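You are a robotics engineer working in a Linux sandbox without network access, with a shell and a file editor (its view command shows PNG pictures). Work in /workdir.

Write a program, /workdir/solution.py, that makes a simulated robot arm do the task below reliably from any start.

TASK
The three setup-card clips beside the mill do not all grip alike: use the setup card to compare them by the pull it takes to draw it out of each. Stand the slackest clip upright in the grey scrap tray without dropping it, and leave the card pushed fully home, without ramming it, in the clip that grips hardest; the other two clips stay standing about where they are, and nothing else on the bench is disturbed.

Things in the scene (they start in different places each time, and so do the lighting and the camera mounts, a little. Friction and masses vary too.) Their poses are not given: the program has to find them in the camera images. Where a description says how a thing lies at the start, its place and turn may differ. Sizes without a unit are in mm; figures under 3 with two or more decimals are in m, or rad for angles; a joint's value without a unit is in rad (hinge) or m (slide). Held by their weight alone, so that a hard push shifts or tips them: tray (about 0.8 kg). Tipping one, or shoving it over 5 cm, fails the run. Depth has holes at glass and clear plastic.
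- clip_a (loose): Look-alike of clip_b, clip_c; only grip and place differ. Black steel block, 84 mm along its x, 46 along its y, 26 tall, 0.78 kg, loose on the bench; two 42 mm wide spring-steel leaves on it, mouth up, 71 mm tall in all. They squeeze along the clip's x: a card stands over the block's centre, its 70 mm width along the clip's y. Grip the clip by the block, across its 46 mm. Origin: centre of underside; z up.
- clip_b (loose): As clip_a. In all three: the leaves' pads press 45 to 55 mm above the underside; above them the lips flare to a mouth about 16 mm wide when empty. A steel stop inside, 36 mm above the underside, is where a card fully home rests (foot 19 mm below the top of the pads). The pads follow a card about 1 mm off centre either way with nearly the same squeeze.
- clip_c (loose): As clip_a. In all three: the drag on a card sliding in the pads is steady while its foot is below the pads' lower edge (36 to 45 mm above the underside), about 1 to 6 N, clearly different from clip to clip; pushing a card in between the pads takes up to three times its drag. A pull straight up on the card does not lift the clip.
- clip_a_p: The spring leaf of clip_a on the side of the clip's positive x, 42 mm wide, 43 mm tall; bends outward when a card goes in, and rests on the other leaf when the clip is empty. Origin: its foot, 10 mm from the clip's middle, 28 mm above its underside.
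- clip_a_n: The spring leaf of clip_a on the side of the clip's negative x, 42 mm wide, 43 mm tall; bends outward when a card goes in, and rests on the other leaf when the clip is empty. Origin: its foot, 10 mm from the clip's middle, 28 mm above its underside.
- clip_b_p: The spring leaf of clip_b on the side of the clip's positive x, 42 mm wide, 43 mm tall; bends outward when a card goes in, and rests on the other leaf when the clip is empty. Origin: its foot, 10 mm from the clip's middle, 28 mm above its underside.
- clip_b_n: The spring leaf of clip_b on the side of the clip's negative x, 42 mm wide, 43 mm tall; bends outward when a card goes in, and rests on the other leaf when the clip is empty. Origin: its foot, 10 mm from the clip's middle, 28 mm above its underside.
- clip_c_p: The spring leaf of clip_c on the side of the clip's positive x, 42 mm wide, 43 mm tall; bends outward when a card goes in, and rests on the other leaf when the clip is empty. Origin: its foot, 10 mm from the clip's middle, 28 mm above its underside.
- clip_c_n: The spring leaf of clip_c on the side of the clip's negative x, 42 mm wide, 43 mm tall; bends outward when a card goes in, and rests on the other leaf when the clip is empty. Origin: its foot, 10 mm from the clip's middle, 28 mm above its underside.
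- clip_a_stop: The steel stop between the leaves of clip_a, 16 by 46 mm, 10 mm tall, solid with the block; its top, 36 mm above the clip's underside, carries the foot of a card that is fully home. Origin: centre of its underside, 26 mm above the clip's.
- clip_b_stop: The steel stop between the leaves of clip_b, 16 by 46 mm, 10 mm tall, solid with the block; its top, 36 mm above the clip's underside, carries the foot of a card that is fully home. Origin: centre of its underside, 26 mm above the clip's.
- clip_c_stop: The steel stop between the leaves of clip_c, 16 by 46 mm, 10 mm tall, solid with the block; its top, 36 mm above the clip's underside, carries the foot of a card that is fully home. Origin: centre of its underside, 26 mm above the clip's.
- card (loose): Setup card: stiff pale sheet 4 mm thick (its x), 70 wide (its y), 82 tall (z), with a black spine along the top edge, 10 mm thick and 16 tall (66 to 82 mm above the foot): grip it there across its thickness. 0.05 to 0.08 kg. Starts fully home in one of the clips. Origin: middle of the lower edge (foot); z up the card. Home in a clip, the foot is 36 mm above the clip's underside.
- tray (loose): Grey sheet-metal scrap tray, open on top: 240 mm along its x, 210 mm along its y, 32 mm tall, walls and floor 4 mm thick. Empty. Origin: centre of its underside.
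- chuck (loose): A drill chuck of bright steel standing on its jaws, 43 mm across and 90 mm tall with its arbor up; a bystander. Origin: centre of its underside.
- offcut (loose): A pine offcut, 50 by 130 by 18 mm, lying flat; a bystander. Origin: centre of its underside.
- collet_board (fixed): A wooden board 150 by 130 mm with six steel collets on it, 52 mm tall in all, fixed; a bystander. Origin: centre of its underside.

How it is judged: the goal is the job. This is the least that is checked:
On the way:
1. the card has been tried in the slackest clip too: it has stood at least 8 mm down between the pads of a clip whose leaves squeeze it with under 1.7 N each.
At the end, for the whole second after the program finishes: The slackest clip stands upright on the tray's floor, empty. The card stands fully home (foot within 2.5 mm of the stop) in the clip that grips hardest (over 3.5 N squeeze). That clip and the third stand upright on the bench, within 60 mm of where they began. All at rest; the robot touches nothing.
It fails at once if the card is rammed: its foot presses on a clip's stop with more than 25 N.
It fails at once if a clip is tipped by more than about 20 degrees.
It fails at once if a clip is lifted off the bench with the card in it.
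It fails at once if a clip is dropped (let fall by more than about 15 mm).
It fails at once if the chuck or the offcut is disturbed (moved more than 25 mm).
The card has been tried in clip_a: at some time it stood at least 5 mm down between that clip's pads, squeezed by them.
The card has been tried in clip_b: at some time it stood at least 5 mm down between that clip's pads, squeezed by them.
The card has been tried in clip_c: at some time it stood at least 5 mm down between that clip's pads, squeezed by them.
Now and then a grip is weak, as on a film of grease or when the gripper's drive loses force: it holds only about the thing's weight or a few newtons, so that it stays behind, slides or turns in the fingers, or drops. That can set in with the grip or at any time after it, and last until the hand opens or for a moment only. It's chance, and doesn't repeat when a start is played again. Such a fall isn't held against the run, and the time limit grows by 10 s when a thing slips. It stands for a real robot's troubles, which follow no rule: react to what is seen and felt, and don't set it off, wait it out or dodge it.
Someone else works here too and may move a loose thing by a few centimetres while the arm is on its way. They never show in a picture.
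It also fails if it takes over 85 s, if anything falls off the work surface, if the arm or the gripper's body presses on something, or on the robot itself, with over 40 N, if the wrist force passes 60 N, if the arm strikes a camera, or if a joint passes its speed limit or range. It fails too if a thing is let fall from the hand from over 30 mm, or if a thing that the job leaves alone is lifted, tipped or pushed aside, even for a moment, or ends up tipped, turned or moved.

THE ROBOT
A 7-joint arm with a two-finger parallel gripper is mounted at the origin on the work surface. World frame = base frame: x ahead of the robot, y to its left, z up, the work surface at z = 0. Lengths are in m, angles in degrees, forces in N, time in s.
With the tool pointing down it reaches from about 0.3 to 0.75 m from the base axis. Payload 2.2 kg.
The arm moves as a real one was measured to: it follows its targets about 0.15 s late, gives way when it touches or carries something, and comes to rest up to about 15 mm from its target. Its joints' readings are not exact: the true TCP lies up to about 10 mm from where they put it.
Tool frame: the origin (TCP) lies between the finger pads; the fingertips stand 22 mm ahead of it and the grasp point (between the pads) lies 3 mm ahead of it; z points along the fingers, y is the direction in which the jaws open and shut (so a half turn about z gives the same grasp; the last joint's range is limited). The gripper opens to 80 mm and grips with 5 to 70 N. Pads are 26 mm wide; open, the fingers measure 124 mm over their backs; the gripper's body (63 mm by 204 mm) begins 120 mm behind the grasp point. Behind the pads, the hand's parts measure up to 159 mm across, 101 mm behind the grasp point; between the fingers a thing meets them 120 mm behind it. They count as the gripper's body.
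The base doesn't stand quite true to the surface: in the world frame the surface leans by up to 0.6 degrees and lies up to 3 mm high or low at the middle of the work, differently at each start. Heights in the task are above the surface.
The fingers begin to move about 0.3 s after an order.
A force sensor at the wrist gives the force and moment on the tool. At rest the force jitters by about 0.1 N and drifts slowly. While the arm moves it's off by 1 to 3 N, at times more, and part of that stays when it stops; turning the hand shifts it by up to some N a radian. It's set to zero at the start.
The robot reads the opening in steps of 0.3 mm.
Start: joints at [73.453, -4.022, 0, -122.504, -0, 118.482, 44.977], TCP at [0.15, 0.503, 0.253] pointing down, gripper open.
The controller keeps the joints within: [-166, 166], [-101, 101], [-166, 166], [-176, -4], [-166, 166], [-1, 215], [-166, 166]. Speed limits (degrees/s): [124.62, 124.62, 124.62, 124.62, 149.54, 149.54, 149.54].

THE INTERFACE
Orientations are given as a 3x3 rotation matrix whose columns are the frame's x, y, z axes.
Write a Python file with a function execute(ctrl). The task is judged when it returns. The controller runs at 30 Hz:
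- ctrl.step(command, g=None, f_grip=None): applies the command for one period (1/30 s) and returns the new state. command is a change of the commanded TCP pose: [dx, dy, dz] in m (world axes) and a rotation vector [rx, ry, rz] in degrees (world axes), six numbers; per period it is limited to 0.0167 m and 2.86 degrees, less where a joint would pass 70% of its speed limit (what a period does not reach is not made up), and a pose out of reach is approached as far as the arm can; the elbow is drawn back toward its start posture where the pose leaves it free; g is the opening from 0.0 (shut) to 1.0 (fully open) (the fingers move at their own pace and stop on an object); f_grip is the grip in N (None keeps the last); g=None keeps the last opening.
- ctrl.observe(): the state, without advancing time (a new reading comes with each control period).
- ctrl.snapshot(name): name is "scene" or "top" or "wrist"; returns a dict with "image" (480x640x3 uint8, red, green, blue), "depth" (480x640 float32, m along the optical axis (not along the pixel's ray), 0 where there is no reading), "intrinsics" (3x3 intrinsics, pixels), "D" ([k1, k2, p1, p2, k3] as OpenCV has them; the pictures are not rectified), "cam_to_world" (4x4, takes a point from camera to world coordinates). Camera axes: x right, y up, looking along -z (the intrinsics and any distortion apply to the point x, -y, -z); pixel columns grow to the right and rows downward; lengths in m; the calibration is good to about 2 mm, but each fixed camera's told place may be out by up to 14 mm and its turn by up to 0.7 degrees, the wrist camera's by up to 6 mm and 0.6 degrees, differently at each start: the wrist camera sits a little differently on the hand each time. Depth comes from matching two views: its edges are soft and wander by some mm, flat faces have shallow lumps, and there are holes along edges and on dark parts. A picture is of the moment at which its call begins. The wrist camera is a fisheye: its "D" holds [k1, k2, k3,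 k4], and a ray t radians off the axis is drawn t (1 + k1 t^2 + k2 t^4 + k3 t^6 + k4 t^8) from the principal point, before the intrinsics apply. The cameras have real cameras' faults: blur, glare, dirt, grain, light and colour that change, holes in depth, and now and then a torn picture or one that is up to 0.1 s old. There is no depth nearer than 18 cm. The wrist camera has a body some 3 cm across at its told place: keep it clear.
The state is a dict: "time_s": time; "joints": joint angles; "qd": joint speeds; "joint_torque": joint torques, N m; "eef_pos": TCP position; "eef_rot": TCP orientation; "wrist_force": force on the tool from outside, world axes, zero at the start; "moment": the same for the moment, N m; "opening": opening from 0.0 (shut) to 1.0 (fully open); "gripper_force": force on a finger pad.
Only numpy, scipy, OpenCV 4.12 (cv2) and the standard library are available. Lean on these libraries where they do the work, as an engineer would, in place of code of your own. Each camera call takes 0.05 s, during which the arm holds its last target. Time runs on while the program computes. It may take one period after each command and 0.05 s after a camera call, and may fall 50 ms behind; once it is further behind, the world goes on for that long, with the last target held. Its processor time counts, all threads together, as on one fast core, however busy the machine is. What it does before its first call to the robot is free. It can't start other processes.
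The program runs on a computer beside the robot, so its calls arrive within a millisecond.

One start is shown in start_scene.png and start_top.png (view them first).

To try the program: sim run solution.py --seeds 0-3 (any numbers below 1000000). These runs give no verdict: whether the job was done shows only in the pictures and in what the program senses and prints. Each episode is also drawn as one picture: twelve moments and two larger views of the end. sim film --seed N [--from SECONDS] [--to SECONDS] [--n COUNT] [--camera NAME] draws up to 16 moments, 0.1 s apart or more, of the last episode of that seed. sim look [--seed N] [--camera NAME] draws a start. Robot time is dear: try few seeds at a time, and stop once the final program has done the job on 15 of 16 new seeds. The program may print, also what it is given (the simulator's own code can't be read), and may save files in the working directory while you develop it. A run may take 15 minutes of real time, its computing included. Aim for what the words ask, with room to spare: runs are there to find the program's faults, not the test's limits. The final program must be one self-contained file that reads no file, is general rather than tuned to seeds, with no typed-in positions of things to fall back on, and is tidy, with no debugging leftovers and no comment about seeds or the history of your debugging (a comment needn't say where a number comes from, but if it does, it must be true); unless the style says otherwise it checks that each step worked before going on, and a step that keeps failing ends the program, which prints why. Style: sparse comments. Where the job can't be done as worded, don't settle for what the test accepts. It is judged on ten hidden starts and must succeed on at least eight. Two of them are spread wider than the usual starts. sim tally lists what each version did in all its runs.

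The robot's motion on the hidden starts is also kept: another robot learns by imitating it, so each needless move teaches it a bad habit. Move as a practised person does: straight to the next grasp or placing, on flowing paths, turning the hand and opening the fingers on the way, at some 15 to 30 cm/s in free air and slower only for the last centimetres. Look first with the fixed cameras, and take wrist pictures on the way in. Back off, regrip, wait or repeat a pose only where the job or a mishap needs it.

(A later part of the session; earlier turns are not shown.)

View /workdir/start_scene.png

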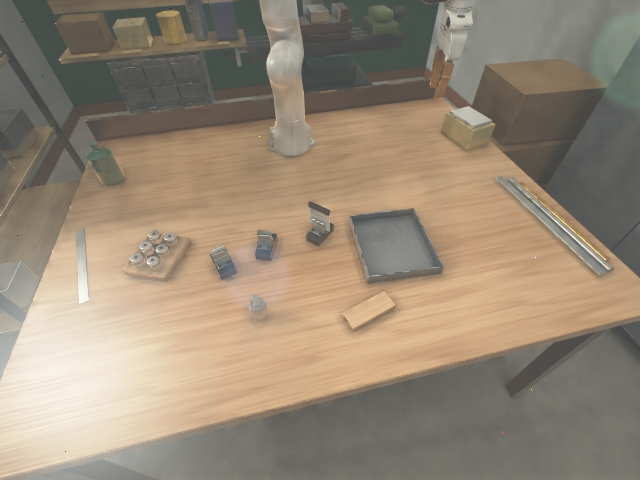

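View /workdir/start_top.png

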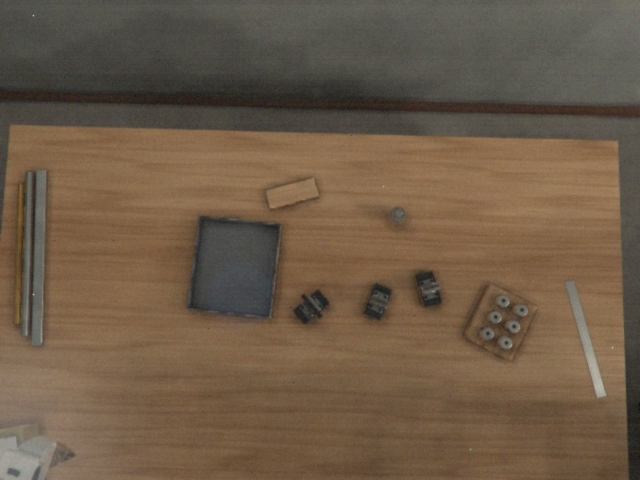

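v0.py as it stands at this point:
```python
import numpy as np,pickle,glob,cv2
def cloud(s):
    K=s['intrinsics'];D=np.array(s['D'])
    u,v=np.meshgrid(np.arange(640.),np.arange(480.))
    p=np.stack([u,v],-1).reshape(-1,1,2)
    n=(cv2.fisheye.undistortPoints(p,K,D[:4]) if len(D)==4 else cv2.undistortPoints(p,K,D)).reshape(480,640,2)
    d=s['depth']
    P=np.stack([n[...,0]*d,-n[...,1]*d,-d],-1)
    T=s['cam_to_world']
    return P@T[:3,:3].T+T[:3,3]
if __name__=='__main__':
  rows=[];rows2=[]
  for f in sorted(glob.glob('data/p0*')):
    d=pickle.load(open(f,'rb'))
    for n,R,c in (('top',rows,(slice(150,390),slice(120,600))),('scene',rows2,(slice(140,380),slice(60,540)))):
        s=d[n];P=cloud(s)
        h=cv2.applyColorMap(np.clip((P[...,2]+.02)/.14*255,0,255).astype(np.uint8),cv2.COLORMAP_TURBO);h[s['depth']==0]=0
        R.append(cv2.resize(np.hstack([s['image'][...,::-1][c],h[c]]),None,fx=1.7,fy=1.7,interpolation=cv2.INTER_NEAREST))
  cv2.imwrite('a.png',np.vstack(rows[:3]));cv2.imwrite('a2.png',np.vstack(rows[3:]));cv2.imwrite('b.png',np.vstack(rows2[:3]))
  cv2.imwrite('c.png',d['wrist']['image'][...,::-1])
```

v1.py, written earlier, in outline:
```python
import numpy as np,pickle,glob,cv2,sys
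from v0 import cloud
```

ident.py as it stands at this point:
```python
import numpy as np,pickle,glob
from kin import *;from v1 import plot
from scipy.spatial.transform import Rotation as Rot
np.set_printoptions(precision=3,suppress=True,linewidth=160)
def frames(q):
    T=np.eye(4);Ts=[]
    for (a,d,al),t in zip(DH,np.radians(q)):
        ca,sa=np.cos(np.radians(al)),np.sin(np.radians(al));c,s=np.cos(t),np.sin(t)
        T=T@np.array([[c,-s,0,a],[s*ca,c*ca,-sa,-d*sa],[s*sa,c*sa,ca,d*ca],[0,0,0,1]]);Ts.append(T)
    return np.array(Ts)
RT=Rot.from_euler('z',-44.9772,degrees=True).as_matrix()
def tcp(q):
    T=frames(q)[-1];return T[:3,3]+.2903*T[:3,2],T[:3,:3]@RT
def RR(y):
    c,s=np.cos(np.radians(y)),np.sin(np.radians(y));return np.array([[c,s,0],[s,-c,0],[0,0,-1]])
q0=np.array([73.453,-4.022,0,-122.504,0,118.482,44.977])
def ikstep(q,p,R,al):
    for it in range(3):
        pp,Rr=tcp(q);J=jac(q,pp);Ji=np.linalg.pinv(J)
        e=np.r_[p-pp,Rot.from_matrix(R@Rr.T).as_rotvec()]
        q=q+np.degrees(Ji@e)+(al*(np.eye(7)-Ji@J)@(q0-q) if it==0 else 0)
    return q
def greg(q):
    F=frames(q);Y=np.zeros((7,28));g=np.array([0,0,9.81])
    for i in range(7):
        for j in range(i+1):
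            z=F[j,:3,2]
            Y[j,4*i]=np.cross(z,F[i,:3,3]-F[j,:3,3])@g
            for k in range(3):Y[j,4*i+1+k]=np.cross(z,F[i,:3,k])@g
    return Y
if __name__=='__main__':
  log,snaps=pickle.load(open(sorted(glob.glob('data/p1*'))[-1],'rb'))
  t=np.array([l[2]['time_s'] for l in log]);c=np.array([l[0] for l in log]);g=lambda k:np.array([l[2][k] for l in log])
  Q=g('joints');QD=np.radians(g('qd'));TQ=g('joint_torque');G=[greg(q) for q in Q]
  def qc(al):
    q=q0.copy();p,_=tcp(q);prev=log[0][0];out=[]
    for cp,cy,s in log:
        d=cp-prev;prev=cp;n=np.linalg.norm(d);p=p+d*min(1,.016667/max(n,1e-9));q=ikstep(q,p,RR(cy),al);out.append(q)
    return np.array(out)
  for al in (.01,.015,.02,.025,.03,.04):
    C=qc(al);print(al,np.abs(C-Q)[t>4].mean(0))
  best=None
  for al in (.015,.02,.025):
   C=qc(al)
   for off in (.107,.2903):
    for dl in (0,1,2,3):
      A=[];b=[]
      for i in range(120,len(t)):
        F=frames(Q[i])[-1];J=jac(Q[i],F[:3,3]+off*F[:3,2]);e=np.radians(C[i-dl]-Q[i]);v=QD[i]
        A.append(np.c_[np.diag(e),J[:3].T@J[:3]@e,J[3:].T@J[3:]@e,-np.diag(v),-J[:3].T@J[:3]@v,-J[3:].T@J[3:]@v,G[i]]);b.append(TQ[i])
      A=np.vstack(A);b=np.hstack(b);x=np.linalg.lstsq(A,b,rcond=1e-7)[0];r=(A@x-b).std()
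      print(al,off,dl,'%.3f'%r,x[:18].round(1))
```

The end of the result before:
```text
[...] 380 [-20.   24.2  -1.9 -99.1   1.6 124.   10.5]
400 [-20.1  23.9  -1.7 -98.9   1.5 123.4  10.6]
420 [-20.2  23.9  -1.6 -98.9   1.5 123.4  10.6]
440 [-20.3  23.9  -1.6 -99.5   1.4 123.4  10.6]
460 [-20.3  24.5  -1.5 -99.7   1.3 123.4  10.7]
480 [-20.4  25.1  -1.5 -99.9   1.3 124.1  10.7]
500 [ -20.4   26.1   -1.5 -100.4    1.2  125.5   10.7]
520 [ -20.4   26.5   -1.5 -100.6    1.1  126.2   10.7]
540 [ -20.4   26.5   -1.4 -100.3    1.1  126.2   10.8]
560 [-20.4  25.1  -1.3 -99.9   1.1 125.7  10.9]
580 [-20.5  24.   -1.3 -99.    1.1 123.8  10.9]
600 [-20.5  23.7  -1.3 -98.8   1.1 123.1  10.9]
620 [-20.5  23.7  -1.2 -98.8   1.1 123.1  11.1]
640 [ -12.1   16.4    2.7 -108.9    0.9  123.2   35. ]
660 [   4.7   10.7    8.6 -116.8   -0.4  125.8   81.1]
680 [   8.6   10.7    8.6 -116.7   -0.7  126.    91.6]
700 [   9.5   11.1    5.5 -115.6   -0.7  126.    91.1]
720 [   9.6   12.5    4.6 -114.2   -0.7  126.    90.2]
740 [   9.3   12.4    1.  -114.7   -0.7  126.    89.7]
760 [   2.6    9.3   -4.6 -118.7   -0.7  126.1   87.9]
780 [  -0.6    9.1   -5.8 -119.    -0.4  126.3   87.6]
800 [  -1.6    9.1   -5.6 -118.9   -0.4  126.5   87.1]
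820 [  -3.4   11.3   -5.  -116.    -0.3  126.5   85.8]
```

```bash
cd /workdir; sed -i 's/@(q0-q) if/@((q0-q)*WN) if/; s/^def ikstep/WN=np.array([0,0,1,0,0,0,0.])\ndef ikstep/; s/for al in (.01,.015,.02,.025,.03,.04)/for al in (.02,.025,.03,.0333,.04,.05)/; s/for al in (.015,.02,.025)/for al in (.025,.03,.0333)/' ident.py; python3 ident.py
```

```text
0.02 [1.277 0.972 1.187 0.871 0.939 1.29  1.523]
0.025 [1.055 0.921 0.897 0.867 0.942 1.296 1.644]
0.03 [1.76  0.899 1.723 0.864 1.302 1.299 1.831]
0.0333 [2.102 0.891 2.119 0.863 1.467 1.3   1.94 ]
0.04 [2.609 0.882 2.694 0.862 1.694 1.301 2.089]
0.05 [3.088 0.876 3.221 0.861 1.879 1.302 2.208]
0.025 0.107 0 0.269 [ 42.   36.   23.7  21.3  29.   34.5  11.7 535.   11.3   4.6   4.    1.4   6.   -8.2   2.7   2.7  58.5   0.9]
0.025 0.107 1 0.195 [ 39.2  28.3  29.   23.5  28.1  29.6  10.8 676.5  14.6   3.    3.7   0.6   6.1  -7.8   2.5   2.1  55.1   1.5]
0.025 0.107 2 0.165 [ 35.8  22.9  33.7  25.1  27.2  24.5   9.2 784.6  18.    1.6   3.8  -0.6   5.9  -7.7   1.9   1.5  40.    1.7]
0.025 0.107 3 0.198 [ 33.   22.9  36.9  24.9  27.7  21.7   7.8 831.3  20.6   0.3   4.3  -2.1   5.   -8.1   1.2   1.   15.9   1.5]
0.025 0.2903 0 0.298 [ 51.2  74.3   8.2   7.5  45.6  49.1  23.4 369.1 -10.9   5.2   7.7  -0.5   4.7 -13.    6.1   4.5  37.   -3.3]
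0.025 0.2903 1 0.279 [ 51.2  82.2   9.8   8.4  47.7  49.4  24.6 410.9 -11.6   3.7   8.1  -0.7   5.3 -14.8   5.8   3.8  28.8  -2.8]
0.025 0.2903 2 0.293 [ 49.4  90.7  12.3   9.1  50.9  49.6  23.5 422.9  -8.9   2.    8.   -1.    5.5 -17.4   4.8   2.9  15.6  -2. ]
0.025 0.2903 3 0.324 [ 46.8  98.1  15.3   8.5  54.6  50.4  21.2 411.9  -4.5   0.2   6.9  -1.6   5.2 -20.3   3.3   1.9   1.4  -1.3]
0.03 0.107 0 0.216 [ 32.8  41.3  34.7  22.   28.   32.7  11.4 514.    8.1  10.3   7.4  14.9   6.4   5.    3.1   2.4  44.2   0.6]
0.03 0.107 1 0.130 [ 29.7  32.7  41.8  25.1  31.2  27.2  10.2 657.6  12.2   8.4   7.   13.6   6.6   6.6   2.8   1.8  42.7   1.4]
0.03 0.107 2 0.092 [ 26.5  26.   47.6  27.5  34.2  21.5   8.6 770.7  16.4   6.6   7.1  11.7   6.3   7.9   2.1   1.1  29.5   1.9]
0.03 0.107 3 0.145 [ 24.4  24.9  51.5  27.9  37.   18.2   7.3 822.5  19.3   5.3   7.4   9.7   5.5   8.6   1.4   0.7   6.6   1.8]
0.03 0.2903 0 0.305 [ 30.8  80.1  16.6   9.5  49.2  48.8  19.9 333.2 -11.9   7.4   9.9   8.3   5.5   8.5   6.4   3.5  25.3  -3. ]
0.03 0.2903 1 0.292 [ 29.   88.2  18.8  11.   54.4  49.   20.1 372.1 -11.    5.9  10.2   7.4   6.    9.3   6.1   2.8  18.5  -2.3]
0.03 0.2903 2 0.305 [ 27.3  96.7  21.2  12.1  58.8  49.2  19.  384.3  -7.9   4.5  10.    6.5   6.1   9.2   5.1   2.    7.4  -1.4]
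0.03 0.2903 3 0.332 [ 25.9 103.7  23.7  11.5  62.5  49.9  17.3 376.2  -3.8   3.1   8.7   5.3   5.6   8.7   3.7   1.3  -5.   -0.7]
0.0333 0.107 0 0.239 [ 24.7  40.3  27.9  23.2  14.8  31.5   9.6 517.9   9.8   9.8   7.9  15.6   6.6   2.    3.1   2.2  42.9   0.8]
0.0333 0.107 1 0.171 [ 22.2  32.   32.3  27.   17.5  26.1   8.8 657.5  13.1   7.9   7.6  13.9   6.9   4.4   2.8   1.7  41.4   1.4]
0.0333 0.107 2 0.150 [ 19.8  25.5  35.4  30.   20.   20.4   7.7 767.2  16.3   6.3   7.6  11.9   6.7   6.7   2.1   1.2  28.5   1.6]
0.0333 0.107 3 0.190 [ 18.2  24.1  37.2  30.7  22.1  17.    6.9 818.2  18.5   5.    7.9   9.8   5.8   8.3   1.4   0.8   6.1   1.5]
0.0333 0.2903 0 0.333 [ 21.5  78.7  13.1  11.1  27.1  47.5  16.7 335.4  -9.4   6.    9.9   7.6   5.7   4.2   6.5   3.   25.   -2.6]
0.0333 0.2903 1 0.323 [ 20.   86.5  14.4  13.1  30.6  47.6  16.7 374.   -8.5   4.6  10.3   6.5   6.3   5.9   6.1   2.4  18.4  -2. ]
0.0333 0.2903 2 0.334 [ 18.7  94.7  15.7  14.5  33.   47.6  15.9 386.   -5.9   3.5  10.    5.4   6.4   6.6   5.1   1.8   7.4  -1.3]
0.0333 0.2903 3 0.358 [ 17.7 101.5  17.1  14.2  34.8  48.2  14.6 377.9  -2.5   2.4   8.7   4.3   5.9   6.8   3.7   1.2  -4.9  -0.8]
```

```bash
cd /workdir; cat > id3.py <<'E'
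from ident import *
log,snaps=pickle.load(open(sorted(glob.glob('data/p1*'))[-1],'rb'))
t=np.array([l[2]['time_s'] for l in log]);g=lambda k:np.array([l[2][k] for l in log])
Q=g('joints');QD=np.radians(g('qd'));TQ=g('joint_torque');G=[greg(q) for q in Q]
def qc(al):
    q=q0.copy();p,_=tcp(q);prev=log[0][0];out=[]
    for cp,cy,s in log:
        d=cp-prev;prev=cp;n=np.linalg.norm(d);p=p+d*min(1,.016667/max(n,1e-9));q=ikstep(q,p,RR(cy),al);out.append(q)
    return np.array(out)
for al in (.028,.029,.03):
    C=qc(al);A=[];b=[]
    for i in range(120,len(t)):
        F=frames(Q[i])[-1];J=jac(Q[i],F[:3,3]+.107*F[:3,2]);e=np.radians(.35*C[i-1]+.65*C[i-2]-Q[i]);v=QD[i]
        A.append(np.c_[np.diag(e),J[:3].T@J[:3]@e,J[3:].T@J[3:]@e,-np.diag(v),-J[:3].T@J[:3]@v,-J[3:].T@J[3:]@v,G[i]]);b.append(TQ[i])
    A=np.vstack(A);b=np.hstack(b);x=np.linalg.lstsq(A,b,rcond=1e-7)[0];print(al,(A@x-b).std(),x[:18].round(1))
C=qc(.029);N=[]
for i in range(len(t)):
    F=frames(Q[i])[-1];J=jac(Q[i],F[:3,3]+.107*F[:3,2]);e=np.radians(.35*C[max(i-1,0)]+.65*C[max(i-2,0)]-Q[i]);v=QD[i]
    K=np.diag([40,30,50,25,35,25,10])+J.T@np.diag([750]*3+[15]*3)@J;D=np.diag([4,6,5,5,3,2,1])+J.T@np.diag([37]*3+[2]*3)@J
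    N.append(K@e-D@v)
N=np.array(N)
plot([('j%d net torque(red) qd(green)'%(k+1),t,np.clip(np.c_[N[:,k],np.clip(np.degrees(QD[:,k])*.2,-1,1)],-4,4)) for k in range(7)],'a.png')
E
python3 id3.py
```

View /workdir/a.png

```text
0.028 0.07347827671917925 [ 34.3  29.9  47.8  25.5  40.6  25.3  10.2 726.3  14.2   6.8   6.2  10.1   6.3   3.5   2.3   1.5  36.6   1.7]
0.029 0.07792979328269475 [ 30.7  29.1  47.7  26.1  38.   24.3   9.6 730.6  14.6   7.1   6.7  11.6   6.4   6.3   2.3   1.4  35.7   1.8]
0.03 0.09363070369691094 [ 27.6  28.2  45.7  26.8  33.2  23.6   9.2 733.8  14.9   7.2   7.   12.4   6.5   7.5   2.4   1.3  35.2   1.8]
```

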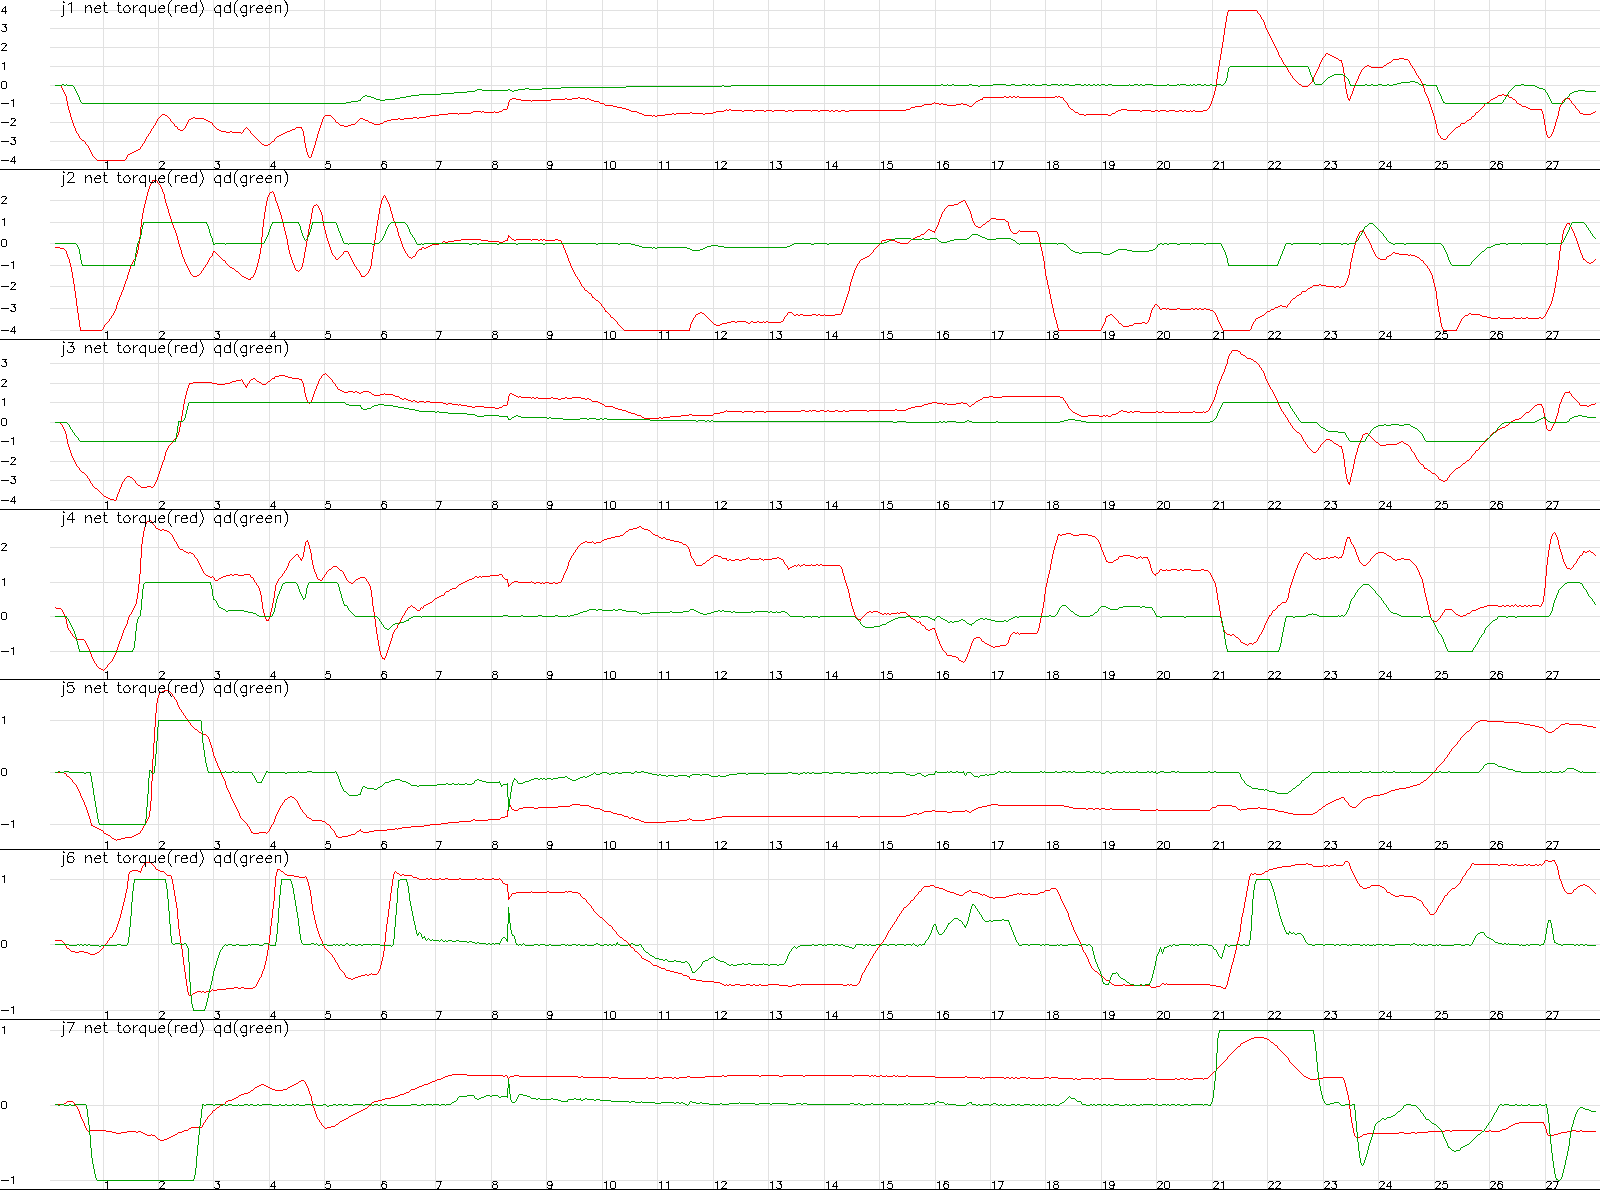

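```bash
cd /workdir; cat > v3.py <<'E'
import numpy as np,pickle,glob,cv2
from v0 import cloud
np.set_printoptions(precision=1,suppress=True,linewidth=160)
rows=[]
for f in sorted(glob.glob('data/p0*')):
    d=pickle.load(open(f,'rb'));s=d['wrist'];st=d['s']
    P=(cloud(s)-st['eef_pos'])@st['eef_rot'];ok=s['depth']>0
    h=cv2.applyColorMap(np.clip((P[...,2]+.0)/.06*255,0,255).astype(np.uint8),cv2.COLORMAP_TURBO);h[~ok]=0
    im=np.clip(s['image'][...,::-1]*1.8,0,255).astype(np.uint8)
    c=(slice(245,335),slice(190,400))
    rows.append(cv2.resize(np.hstack([im[c],h[c]]),None,fx=3.5,fy=3.5,interpolation=cv2.INTER_NEAREST))
    for sg in(-1,1):
        m=ok&(P[...,2]<.04)&(P[...,1]*sg>.02)&(np.abs(P[...,1])<.06)&(np.abs(P[...,0])<.03)
        print(m.sum(),np.percentile(P[m]*1e3,[5,50,95],axis=0).T.ravel(),end=' ')
    print()
cv2.imwrite('a.png',np.vstack(rows[:4]))
E
python3 v3.py
```

View /workdir/a.png

```text
251 [-18.3   0.1  11.3 -49.9 -40.6 -40.    4.6  10.6  28.2] 150 [-18.8   5.1  11.4  39.2  40.9  52.4   5.2  11.3  32.2] 
298 [-20.2  -2.7   7.4 -49.8 -39.6 -38.4   4.3  10.8  32.1] 188 [-23.8  -0.4   7.8  41.   42.4  50.5   4.5  11.1  29.3] 
395 [-19.2  -2.8   6.5 -48.2 -40.  -39.3   4.3  11.6  26.5] 214 [-17.9   3.4   6.4  40.5  42.6  50.5   5.4  11.6  29.6] 
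337 [-20.7  -3.3   7.9 -51.9 -45.2 -44.5   4.3  11.5  27.1] 153 [-20.8   1.6   8.9  35.1  36.6  54.4   6.8  12.2  31.5] 
398 [-15.1   1.5  11.5 -49.2 -40.8 -40.3   5.5  14.5  28.3] 243 [-15.7   8.5  12.   39.4  41.1  49.1   6.7  13.7  32.7] 
337 [-12.5   5.5  15.7 -49.2 -39.5 -38.7   6.1  13.6  31.7] 172 [-15.7   8.   15.3  41.1  42.   51.6   5.8  12.7  29.4]
```

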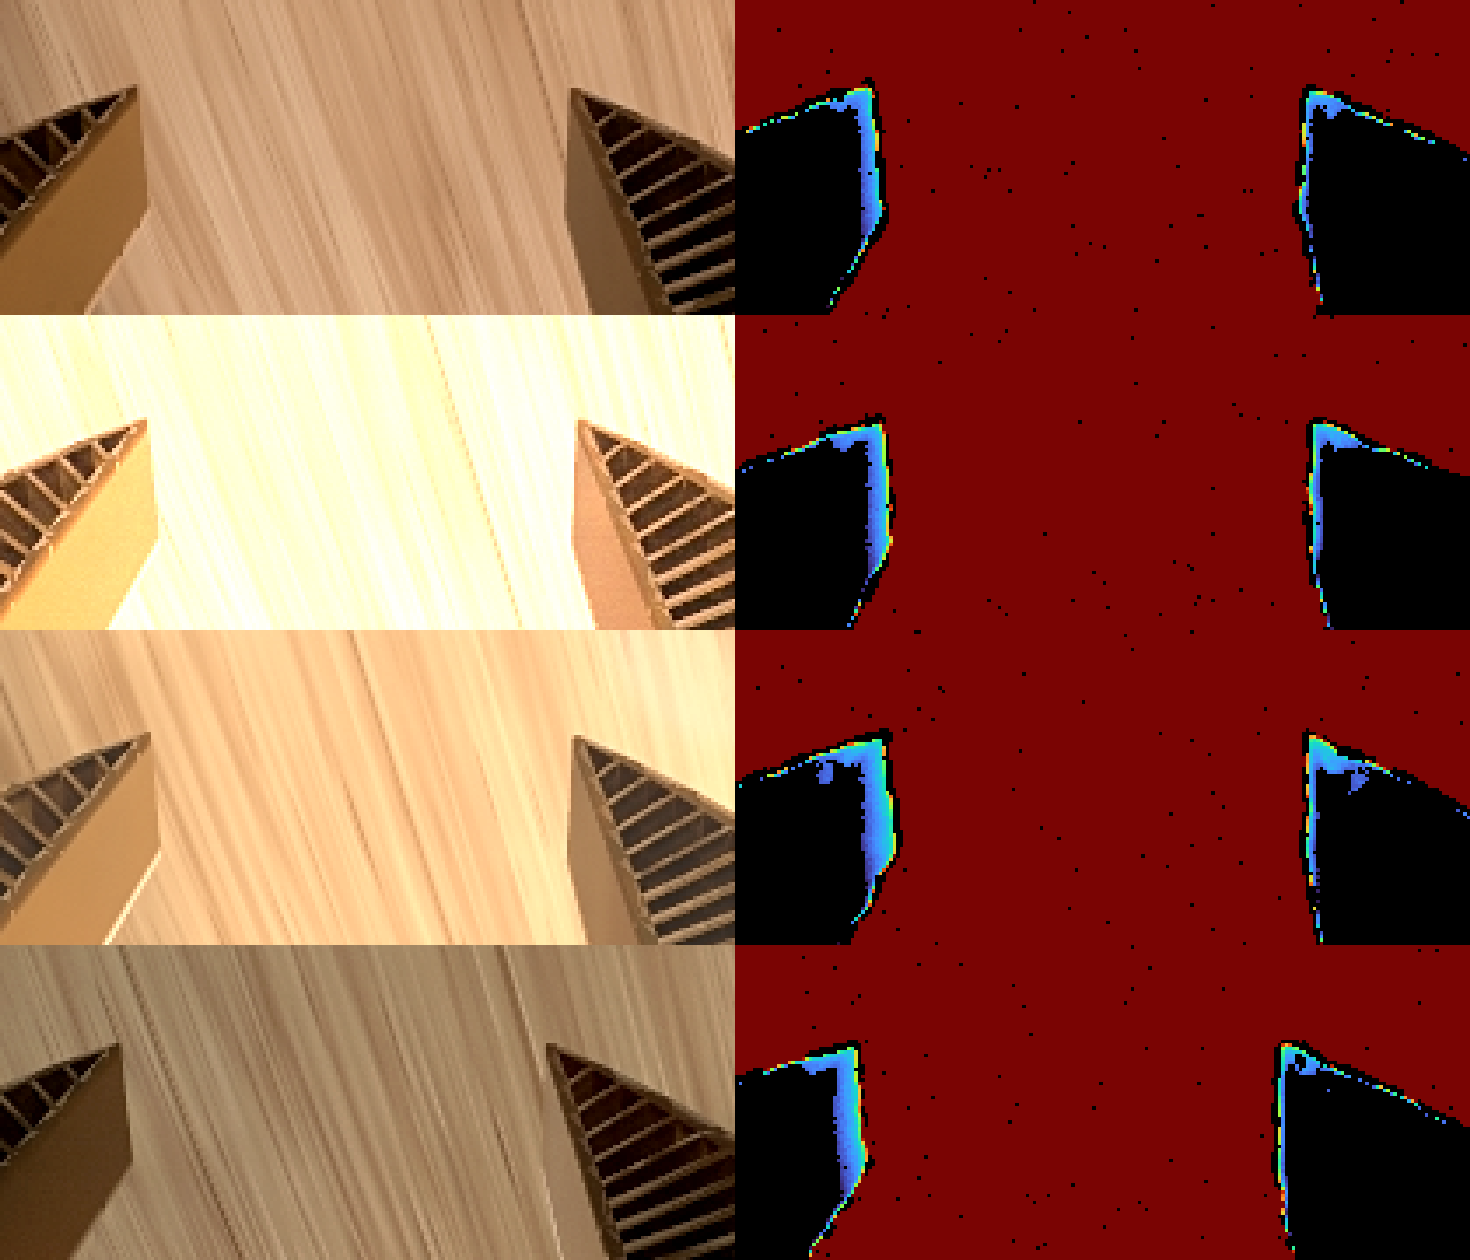

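```bash
cd /workdir; cat > surrogate.py <<'E'
from ident import *
MASS=[4.97,.647,3.229,3.588,1.226,1.667,1.7]
COM=np.array([[0,0,-.05],[0,-.029,0],[.028,.039,-.066],[-.053,.104,.027],[-.012,.041,-.038],[.06,-.014,-.01],[0,0,.12]])
def mass(q):
    F=frames(q);M=np.eye(7)*.1
    for i in range(7):
        c=F[i,:3,3]+F[i,:3,:3]@COM[i];Z=F[:,:3,2]*(np.arange(7)<=i)[:,None];Jv=np.cross(Z,c-F[:,:3,3]).T
        M+=MASS[i]*Jv.T@Jv+[.02,.015,.025,.02,.025,.004,.006][i]*Z@Z.T
    return M
class Fake:
    def __init__(s,fs=1):
        s.q=np.radians(q0);s.v=np.zeros(7);s.qc=q0.copy();s.p,s.R=tcp(q0);s.t=0;s.hist=[s.q.copy()]*60;s.f=np.zeros(7)
        s.F=np.array([1.1,1.7,1,.7,.9,.85,.37])*fs;s.log=[];s.ext=lambda p,v:np.zeros(3);s.fe=np.zeros(3)
    def observe(s):
        p,R=tcp(np.degrees(s.q));return dict(time_s=s.t,joints=np.degrees(s.q),qd=np.degrees(s.v),eef_pos=p,eef_rot=R,wrist_force=s.fe,moment=np.zeros(3),opening=1.,gripper_force=0)
    def run(s,n):
        q=np.degrees(s.q);F=frames(q)[-1];J=jac(q,F[:3,3]+.107*F[:3,2]);p=tcp(q)[0];Jt=jac(q,p)[:3]
        K=np.diag([40,30,50,25,35,25,10])+J.T@np.diag([750]*3+[15]*3)@J;D=np.diag([7,6.5,9,6.3,3.5,2.3,1.5])+J.T@np.diag([37]*3+[2]*3)@J
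        h=1/300;A=np.linalg.inv(mass(q)+h*D);s.fe=s.ext(p,Jt@s.v)
        for i in range(n):
            s.hist.append(np.radians(s.qc));tau=K@(s.hist[-12]-s.q)-D@s.v+np.array([0,1.6,0,-.9,0,-.2,0])+Jt.T@s.fe
            v=s.v+h*A@(tau+s.f)
            for it in range(4):
                for k in range(7):
                    f=np.clip(s.f[k]-v[k]/(h*A[k,k]),-s.F[k],s.F[k]);v=v+h*A[:,k]*(f-s.f[k]);s.f[k]=f
            s.v=v;s.q=s.q+h*v;s.t+=h
    def step(s,c,g=None,f_grip=None):
        c=np.array(c,float);n=np.linalg.norm(c[:3]);s.p=s.p+c[:3]*min(1,.016667/max(n,1e-9));s.R=Rot.from_rotvec(c[3:],degrees=True).as_matrix()@s.R
        s.qc=ikstep(s.qc,s.p,s.R,.028);s.run(10);return s.observe()
    def snapshot(s,n): s.run(15)
E
cat > armdev.py <<'E'
import numpy as np
from scipy.spatial.transform import Rotation as Rot
DT=1/30
DH = [(0, .333, 0), (0, 0, -1), (0, .316, 1), (.0825, 0, 1), (-.0825, .384, -1), (0, 0, 1), (.088, 0, 1)]
JOINT_K=np.diag([40.,30,50,25,35,25,10]);FLANGE_K=np.diag([750.]*3+[15.]*3)
JOINT_D=np.diag([7,6.5,9,6.3,3.5,2.3,1.5]);FLANGE_D=np.diag([37.]*3+[2.]*3)
FRICTION=np.array([1.1,1.7,1,.7,.9,.85,.37])
PR=dict(kp=1.,ki=5.,ff=.9,delay=.05,dahl=.0007,lam=0.,kpr=1.,kir=5.,kd=0.)
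def jacobians(joints,tcp):
    T,axes,origins=np.eye(4),[],[]
    for (a,d,sa),q in zip(DH,np.radians(joints)):
        ca,c,s=1-abs(sa),np.cos(q),np.sin(q)
        T=T@[[c,-s,0,a],[s*ca,c*ca,-sa,-d*sa],[s*sa,c*sa,ca,d*ca],[0,0,0,1]]
        axes.append(T[:3,2]);origins.append(T[:3,3])
    axes,origins=np.array(axes),np.array(origins)
    return [np.vstack([np.cross(axes,p-origins).T,axes.T]) for p in (tcp,origins[-1]+.107*axes[-1])]
def down(yaw):
    c,s=np.cos(yaw),np.sin(yaw);return np.array([[c,s,0],[s,-c,0],[0,0,-1]])
class Arm:
    def __init__(self,ctrl):
        self.ctrl=ctrl;self.s=s=ctrl.observe();R=s['eef_rot']
        self.base=np.r_[s['eef_pos'],np.arctan2(R[1,0],R[0,0])];self.strokes=[]
        self.cp,self.cR=s['eef_pos'].copy(),down(self.base[3]);self.trim=np.zeros(6);self.slide=np.zeros(7);self.log=[]
    @property
    def t(self):return self.s['time_s']
    def ref(self,t):
        x=self.base.copy()
        for t0,T,d,lin in self.strokes:
            u=np.clip((t-t0)/T,0,1);x+=d*(u if lin else u**3*(10-15*u+6*u*u))
        return x
    def add(self,d,T,lin=False):self.strokes.append((self.t+.1,T,np.array(d,float),lin))
    def tick(self):
        s=self.s=self.ctrl.observe();t=self.t
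        now=self.ref(t);ta=t+PR['delay']+DT/2;ahead=self.ref(ta);v=(self.ref(ta+.07)-self.ref(ta-.0))/.07;v=np.r_[v[:3],0,0,v[3]]
        err=np.r_[now[:3]-s['eef_pos'],Rot.from_matrix(down(now[3])@s['eef_rot'].T).as_rotvec()]
        J,Jf=jacobians(s['joints'],s['eef_pos']);Ji=np.linalg.pinv(J)
        qd=Ji@v-(np.eye(7)-Ji@J)[:,2]*.85*np.radians(s['joints'][2])
        want=qd+PR['lam']*Ji@err
        self.slide+=(np.sign(want)-self.slide)*(1-np.exp(-np.abs(want)*DT/PR['dahl']))
        tau=PR['ff']*FRICTION*self.slide+(JOINT_D+Jf.T@FLANGE_D@Jf)@qd
        self.trim+=np.repeat([PR['ki'],PR['kir']],3)*DT*np.clip(err,-np.repeat([.003,.01],3),np.repeat([.003,.01],3))
        off=J@np.linalg.solve(JOINT_K+Jf.T@FLANGE_K@Jf,tau)+self.trim+np.repeat([PR['kp'],PR['kpr']],3)*err+PR['kd']*(v-J@np.radians(s['qd']))
        dp=ahead[:3]+off[:3]-self.cp;dr=Rot.from_matrix(Rot.from_rotvec(off[3:]).as_matrix()@down(ahead[3])@self.cR.T).as_rotvec()
        k=1/max(1,np.linalg.norm(dp)/.0165,np.linalg.norm(dr)/.049,np.abs(Ji@np.r_[dp,dr]).max()/.047)
        dp,dr=dp*k,dr*k;self.cp+=dp;self.cR=Rot.from_rotvec(dr).as_matrix()@self.cR
        self.s=self.ctrl.step(np.r_[dp,np.degrees(dr)]);self.log.append(np.r_[t,err,now,k])
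    def run(self,T):
        e=self.t+T
        while self.t<e:self.tick()
def script(ctrl):
    a=Arm(ctrl);a.add(np.r_[.55,-.1,.18,0]-a.base,3.2);a.run(2.9);a.add([0,0,-.07,0],1.2);a.run(2)
    for d in ([.05,.18,0,1.],[-.12,-.3,0,-1.2]):
        a.add([0,0,.035,0],1.5,True);a.run(1.5);a.add([0,0,.03,0],.7);a.run(.3);a.add(d,1.8);a.run(1.2);ctrl.snapshot('wrist');a.run(.3);a.add([.003,-.002,-.03,.02],.8);a.run(.5);ctrl.snapshot('wrist');a.add([0,0,-.035,0],1.3,True);a.run(1.6)
    return np.array(a.log)
E
cat > tune.py <<'E'
import armdev,numpy as np,sys
from surrogate import Fake
from v1 import plot
from multiprocessing import Pool
base=dict(armdev.PR)
def ev(kw):
    armdev.PR.update(base);armdev.PR.update(kw);o=[]
    for fs in (.7,1,1.3):
        L=armdev.script(Fake(fs));m=(L[:,9]<.147)
        e=np.linalg.norm(L[m,1:3],axis=1)*1e3;o.append('%.2f %.2f z%.2f r%.2f'%(np.sqrt((e**2).mean()),e.max(),L[m,3].std()*1e3,np.degrees(np.abs(L[m,4:7]).max())))
        if fs==1 and not kw: plot([('z',L[:,0],L[:,9]),('e',L[:,0],L[:,1:4]*1e3),('r',L[:,0],np.degrees(L[:,4:7])),('k',L[:,0],L[:,11])],'a.png',h=250)
    return str(kw)+'  '+' | '.join(o)
for r in Pool(4).map(ev,eval(sys.argv[1])):print(r)
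E
OMP_NUM_THREADS=1 python3 tune.py "[{},dict(ff=0),dict(kp=2,kpr=2,kd=.1),dict(kp=2,kpr=3,kd=.1,ki=10,kir=15),dict(lam=2),dict(lam=4,dahl=.002),dict(kp=3,kpr=3,kd=.2,ki=10,kir=10),dict(kp=1.5,kpr=3,kd=.08,ki=8,kir=15,lam=2),dict(kp=.5,kpr=.5),dict(dahl=.0002),dict(kd=.1),dict(ki=10,kir=10)]"
```

View /workdir/a.png

```text
{}  1.39 4.69 z0.83 r0.52 | 1.15 3.95 z0.59 r0.56 | 1.14 3.11 z0.50 r0.47
{'ff': 0}  1.38 4.15 z0.61 r0.67 | 1.60 4.99 z0.82 r0.90 | 1.90 5.89 z1.02 r1.07
{'kp': 2, 'kpr': 2, 'kd': 0.1}  0.58 2.23 z0.29 r0.32 | 0.53 1.99 z0.24 r0.24 | 0.70 1.83 z0.36 r0.36
{'kp': 2, 'kpr': 3, 'kd': 0.1, 'ki': 10, 'kir': 15}  0.97 4.50 z0.33 r0.50 | 0.84 3.77 z0.30 r0.48 | 0.85 3.09 z0.37 r0.38
{'lam': 2}  1.27 4.46 z0.89 r0.49 | 1.11 3.96 z0.59 r0.48 | 1.11 3.11 z0.49 r0.48
{'lam': 4, 'dahl': 0.002}  1.21 4.35 z0.91 r0.48 | 1.04 3.62 z0.62 r0.46 | 1.06 2.97 z0.53 r0.50
{'kp': 3, 'kpr': 3, 'kd': 0.2, 'ki': 10, 'kir': 10}  16.27 28.21 z5.75 r2.22 | 12.08 25.34 z6.57 r1.95 | 10.97 28.72 z5.92 r2.01
{'kp': 1.5, 'kpr': 3, 'kd': 0.08, 'ki': 8, 'kir': 15, 'lam': 2}  0.34 1.04 z0.28 r0.28 | 0.26 0.85 z0.24 r0.14 | 0.54 1.83 z0.33 r0.26
{'kp': 0.5, 'kpr': 0.5}  0.71 1.99 z0.94 r0.28 | 0.58 1.29 z0.66 r0.36 | 0.86 2.74 z0.68 r0.52
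{'dahl': 0.0002}  1.42 4.96 z0.82 r0.60 | 1.17 4.14 z0.59 r0.59 | 1.14 3.29 z0.51 r0.46
{'kd': 0.1}  0.38 1.11 z0.30 r0.22 | 0.46 1.32 z0.30 r0.31 | 0.76 1.82 z0.46 r0.47
{'ki': 10, 'kir': 10}  3.58 7.12 z1.47 r0.95 | 3.40 7.57 z1.58 r0.99 | 3.28 7.67 z1.36 r0.99
```

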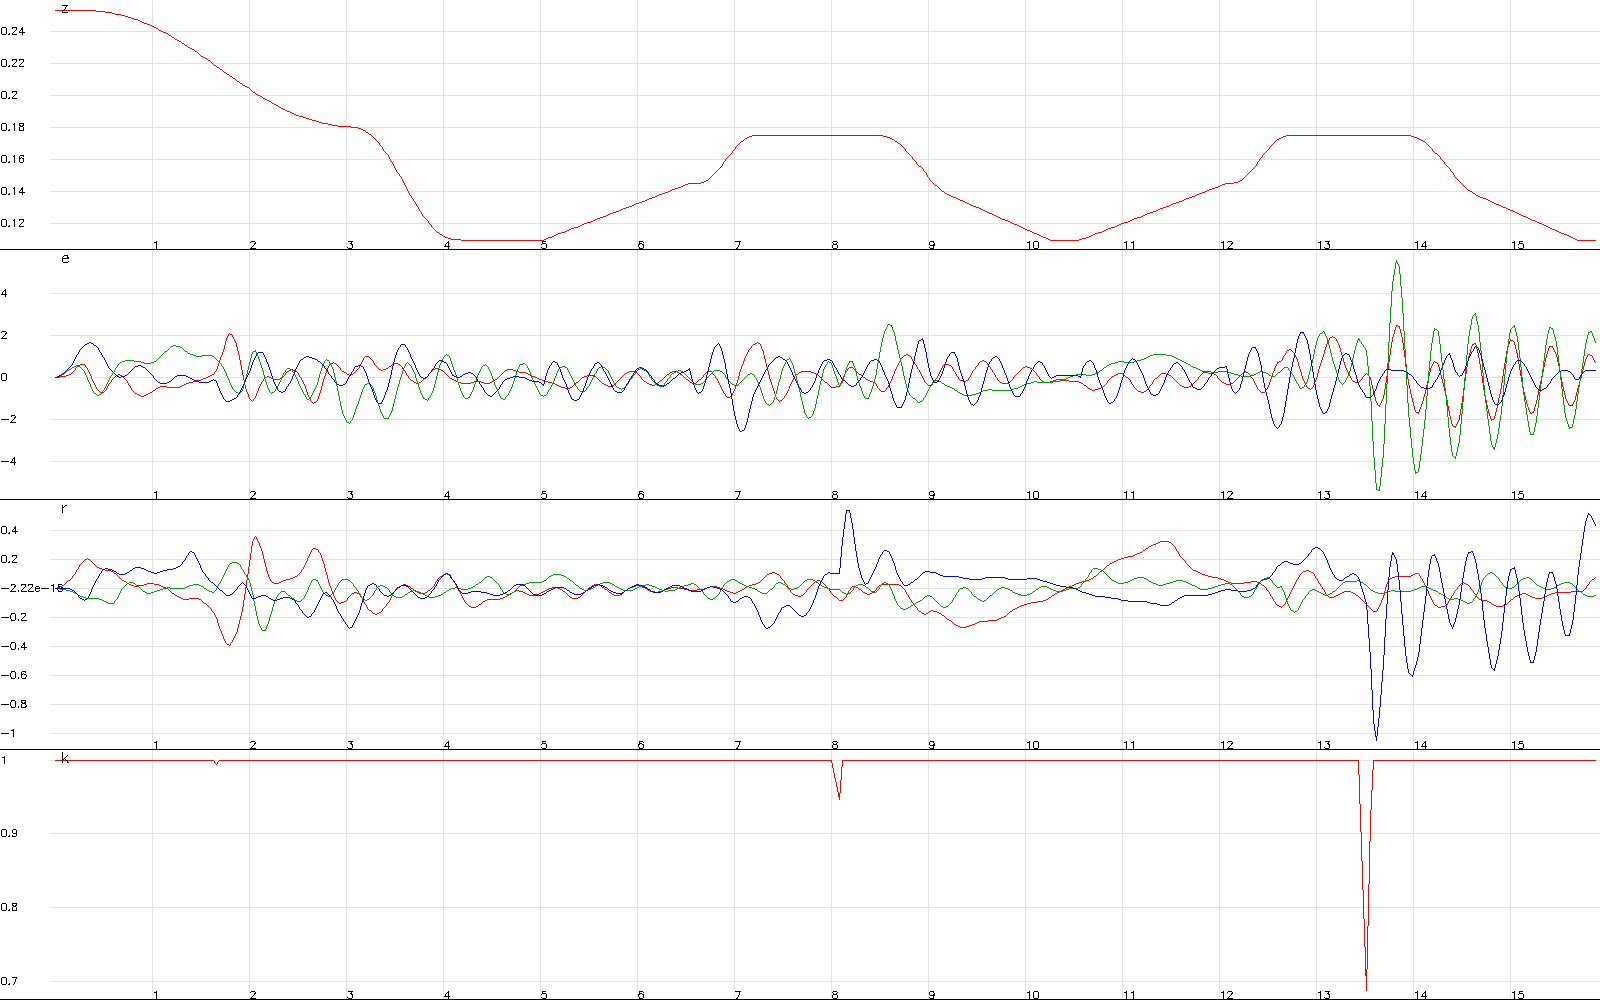

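```bash
cd /workdir; OMP_NUM_THREADS=1 python3 tune.py "[dict(kp=a,kd=b,ki=c,kpr=d,kir=e,lam=2,ff=.85) for a,b,c in ((.4,.04,3),(.6,.07,4),(1,.08,5),(.6,.05,5)) for d,e in ((1,5),(2,10),(3,15))]"
cat armdev.py > probe2.py; cat >> probe2.py <<'E'
import pickle,time
def execute(ctrl):
    PR.update(kp=.6,kd=.07,ki=4,kpr=2,kir=10,lam=2,ff=.85)
    a=Arm(ctrl);a.add(np.r_[.55,-.1,.28,0]-a.base,3.2);a.run(2.9);a.add([0,0,-.07,0],1.2);a.run(2)
    for d in ([.05,.18,0,1.],[-.16,-.3,0,-1.2]):
        a.add([0,0,.035,0],1.5,True);a.run(1.5);a.add([0,0,.03,0],.7);a.run(.3);a.add(d,1.8);a.run(1.2);ctrl.snapshot('wrist');a.run(.3);a.add([.003,-.002,-.03,.02],.8);a.run(.5);ctrl.snapshot('wrist');a.add([0,0,-.035,0],1.3,True);a.run(1.6)
    np.save('/workdir/data/p2_%d.npy'%(time.time()*1000%1e9),np.array(a.log))
E
sim run probe2.py --seeds 2-3
python3 - <<'E'
import numpy as np,glob
from v1 import plot
S=[]
for f in sorted(glob.glob('data/p2*')):
    L=np.load(f);S+=[('z',L[:,0],L[:,9]),('e',L[:,0],L[:,1:4]*1e3),('r',L[:,0],np.degrees(L[:,4:7]))]
plot(S,'a.png',h=200)
E
```

View /workdir/a.png

```text
{'kp': 0.4, 'kd': 0.04, 'ki': 3, 'kpr': 1, 'kir': 5, 'lam': 2, 'ff': 0.85}  0.33 0.99 z0.45 r0.17 | 0.47 1.46 z0.25 r0.21 | 1.04 2.70 z0.48 r0.44
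{'kp': 0.4, 'kd': 0.04, 'ki': 3, 'kpr': 2, 'kir': 10, 'lam': 2, 'ff': 0.85}  0.33 0.97 z0.44 r0.18 | 0.39 0.95 z0.25 r0.14 | 1.08 3.03 z0.49 r0.36
{'kp': 0.4, 'kd': 0.04, 'ki': 3, 'kpr': 3, 'kir': 15, 'lam': 2, 'ff': 0.85}  0.66 2.21 z0.45 r0.21 | 0.44 1.09 z0.26 r0.18 | 1.18 3.56 z0.48 r0.34
{'kp': 0.6, 'kd': 0.07, 'ki': 4, 'kpr': 1, 'kir': 5, 'lam': 2, 'ff': 0.85}  0.26 0.82 z0.29 r0.15 | 0.41 1.22 z0.25 r0.28 | 0.88 2.31 z0.48 r0.46
{'kp': 0.6, 'kd': 0.07, 'ki': 4, 'kpr': 2, 'kir': 10, 'lam': 2, 'ff': 0.85}  0.25 0.83 z0.29 r0.15 | 0.48 1.48 z0.25 r0.16 | 1.01 2.44 z0.48 r0.35
{'kp': 0.6, 'kd': 0.07, 'ki': 4, 'kpr': 3, 'kir': 15, 'lam': 2, 'ff': 0.85}  0.30 1.12 z0.29 r0.22 | 0.37 1.38 z0.25 r0.17 | 0.95 3.01 z0.48 r0.31
{'kp': 1, 'kd': 0.08, 'ki': 5, 'kpr': 1, 'kir': 5, 'lam': 2, 'ff': 0.85}  0.22 0.72 z0.25 r0.14 | 0.33 0.94 z0.24 r0.29 | 0.69 2.06 z0.43 r0.49
{'kp': 1, 'kd': 0.08, 'ki': 5, 'kpr': 2, 'kir': 10, 'lam': 2, 'ff': 0.85}  0.22 0.72 z0.25 r0.14 | 0.40 1.27 z0.24 r0.19 | 0.81 2.09 z0.43 r0.32
{'kp': 1, 'kd': 0.08, 'ki': 5, 'kpr': 3, 'kir': 15, 'lam': 2, 'ff': 0.85}  0.26 0.72 z0.25 r0.14 | 0.30 1.17 z0.25 r0.16 | 0.74 2.27 z0.42 r0.28
{'kp': 0.6, 'kd': 0.05, 'ki': 5, 'kpr': 1, 'kir': 5, 'lam': 2, 'ff': 0.85}  0.24 0.91 z0.32 r0.17 | 0.34 1.10 z0.23 r0.21 | 0.74 2.45 z0.42 r0.43
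{'kp': 0.6, 'kd': 0.05, 'ki': 5, 'kpr': 2, 'kir': 10, 'lam': 2, 'ff': 0.85}  0.25 0.89 z0.32 r0.18 | 0.35 1.11 z0.24 r0.14 | 0.84 2.44 z0.41 r0.36
{'kp': 0.6, 'kd': 0.05, 'ki': 5, 'kpr': 3, 'kir': 15, 'lam': 2, 'ff': 0.85}  0.50 1.76 z0.32 r0.20 | 0.45 1.90 z0.25 r0.18 | 0.93 2.87 z0.42 r0.29
seed 2: ran (17.07 s)
  peaks (forces smoothed over 0.04 s; joint_speed as a share of its limit): {'wrist_N': 3.4, 'joint_speed': 0.3}
seed 3: ran (17.07 s)
  peaks (forces smoothed over 0.04 s; joint_speed as a share of its limit): {'wrist_N': 3.4, 'joint_speed': 0.3}; upsets: ['clip_a was moved 25 mm at 8.1 s']
seed 2 drawn, picture: /workdir/pics/film_11_2.png
seed 3 drawn, picture: /workdir/pics/film_11_3.png
2 run
```

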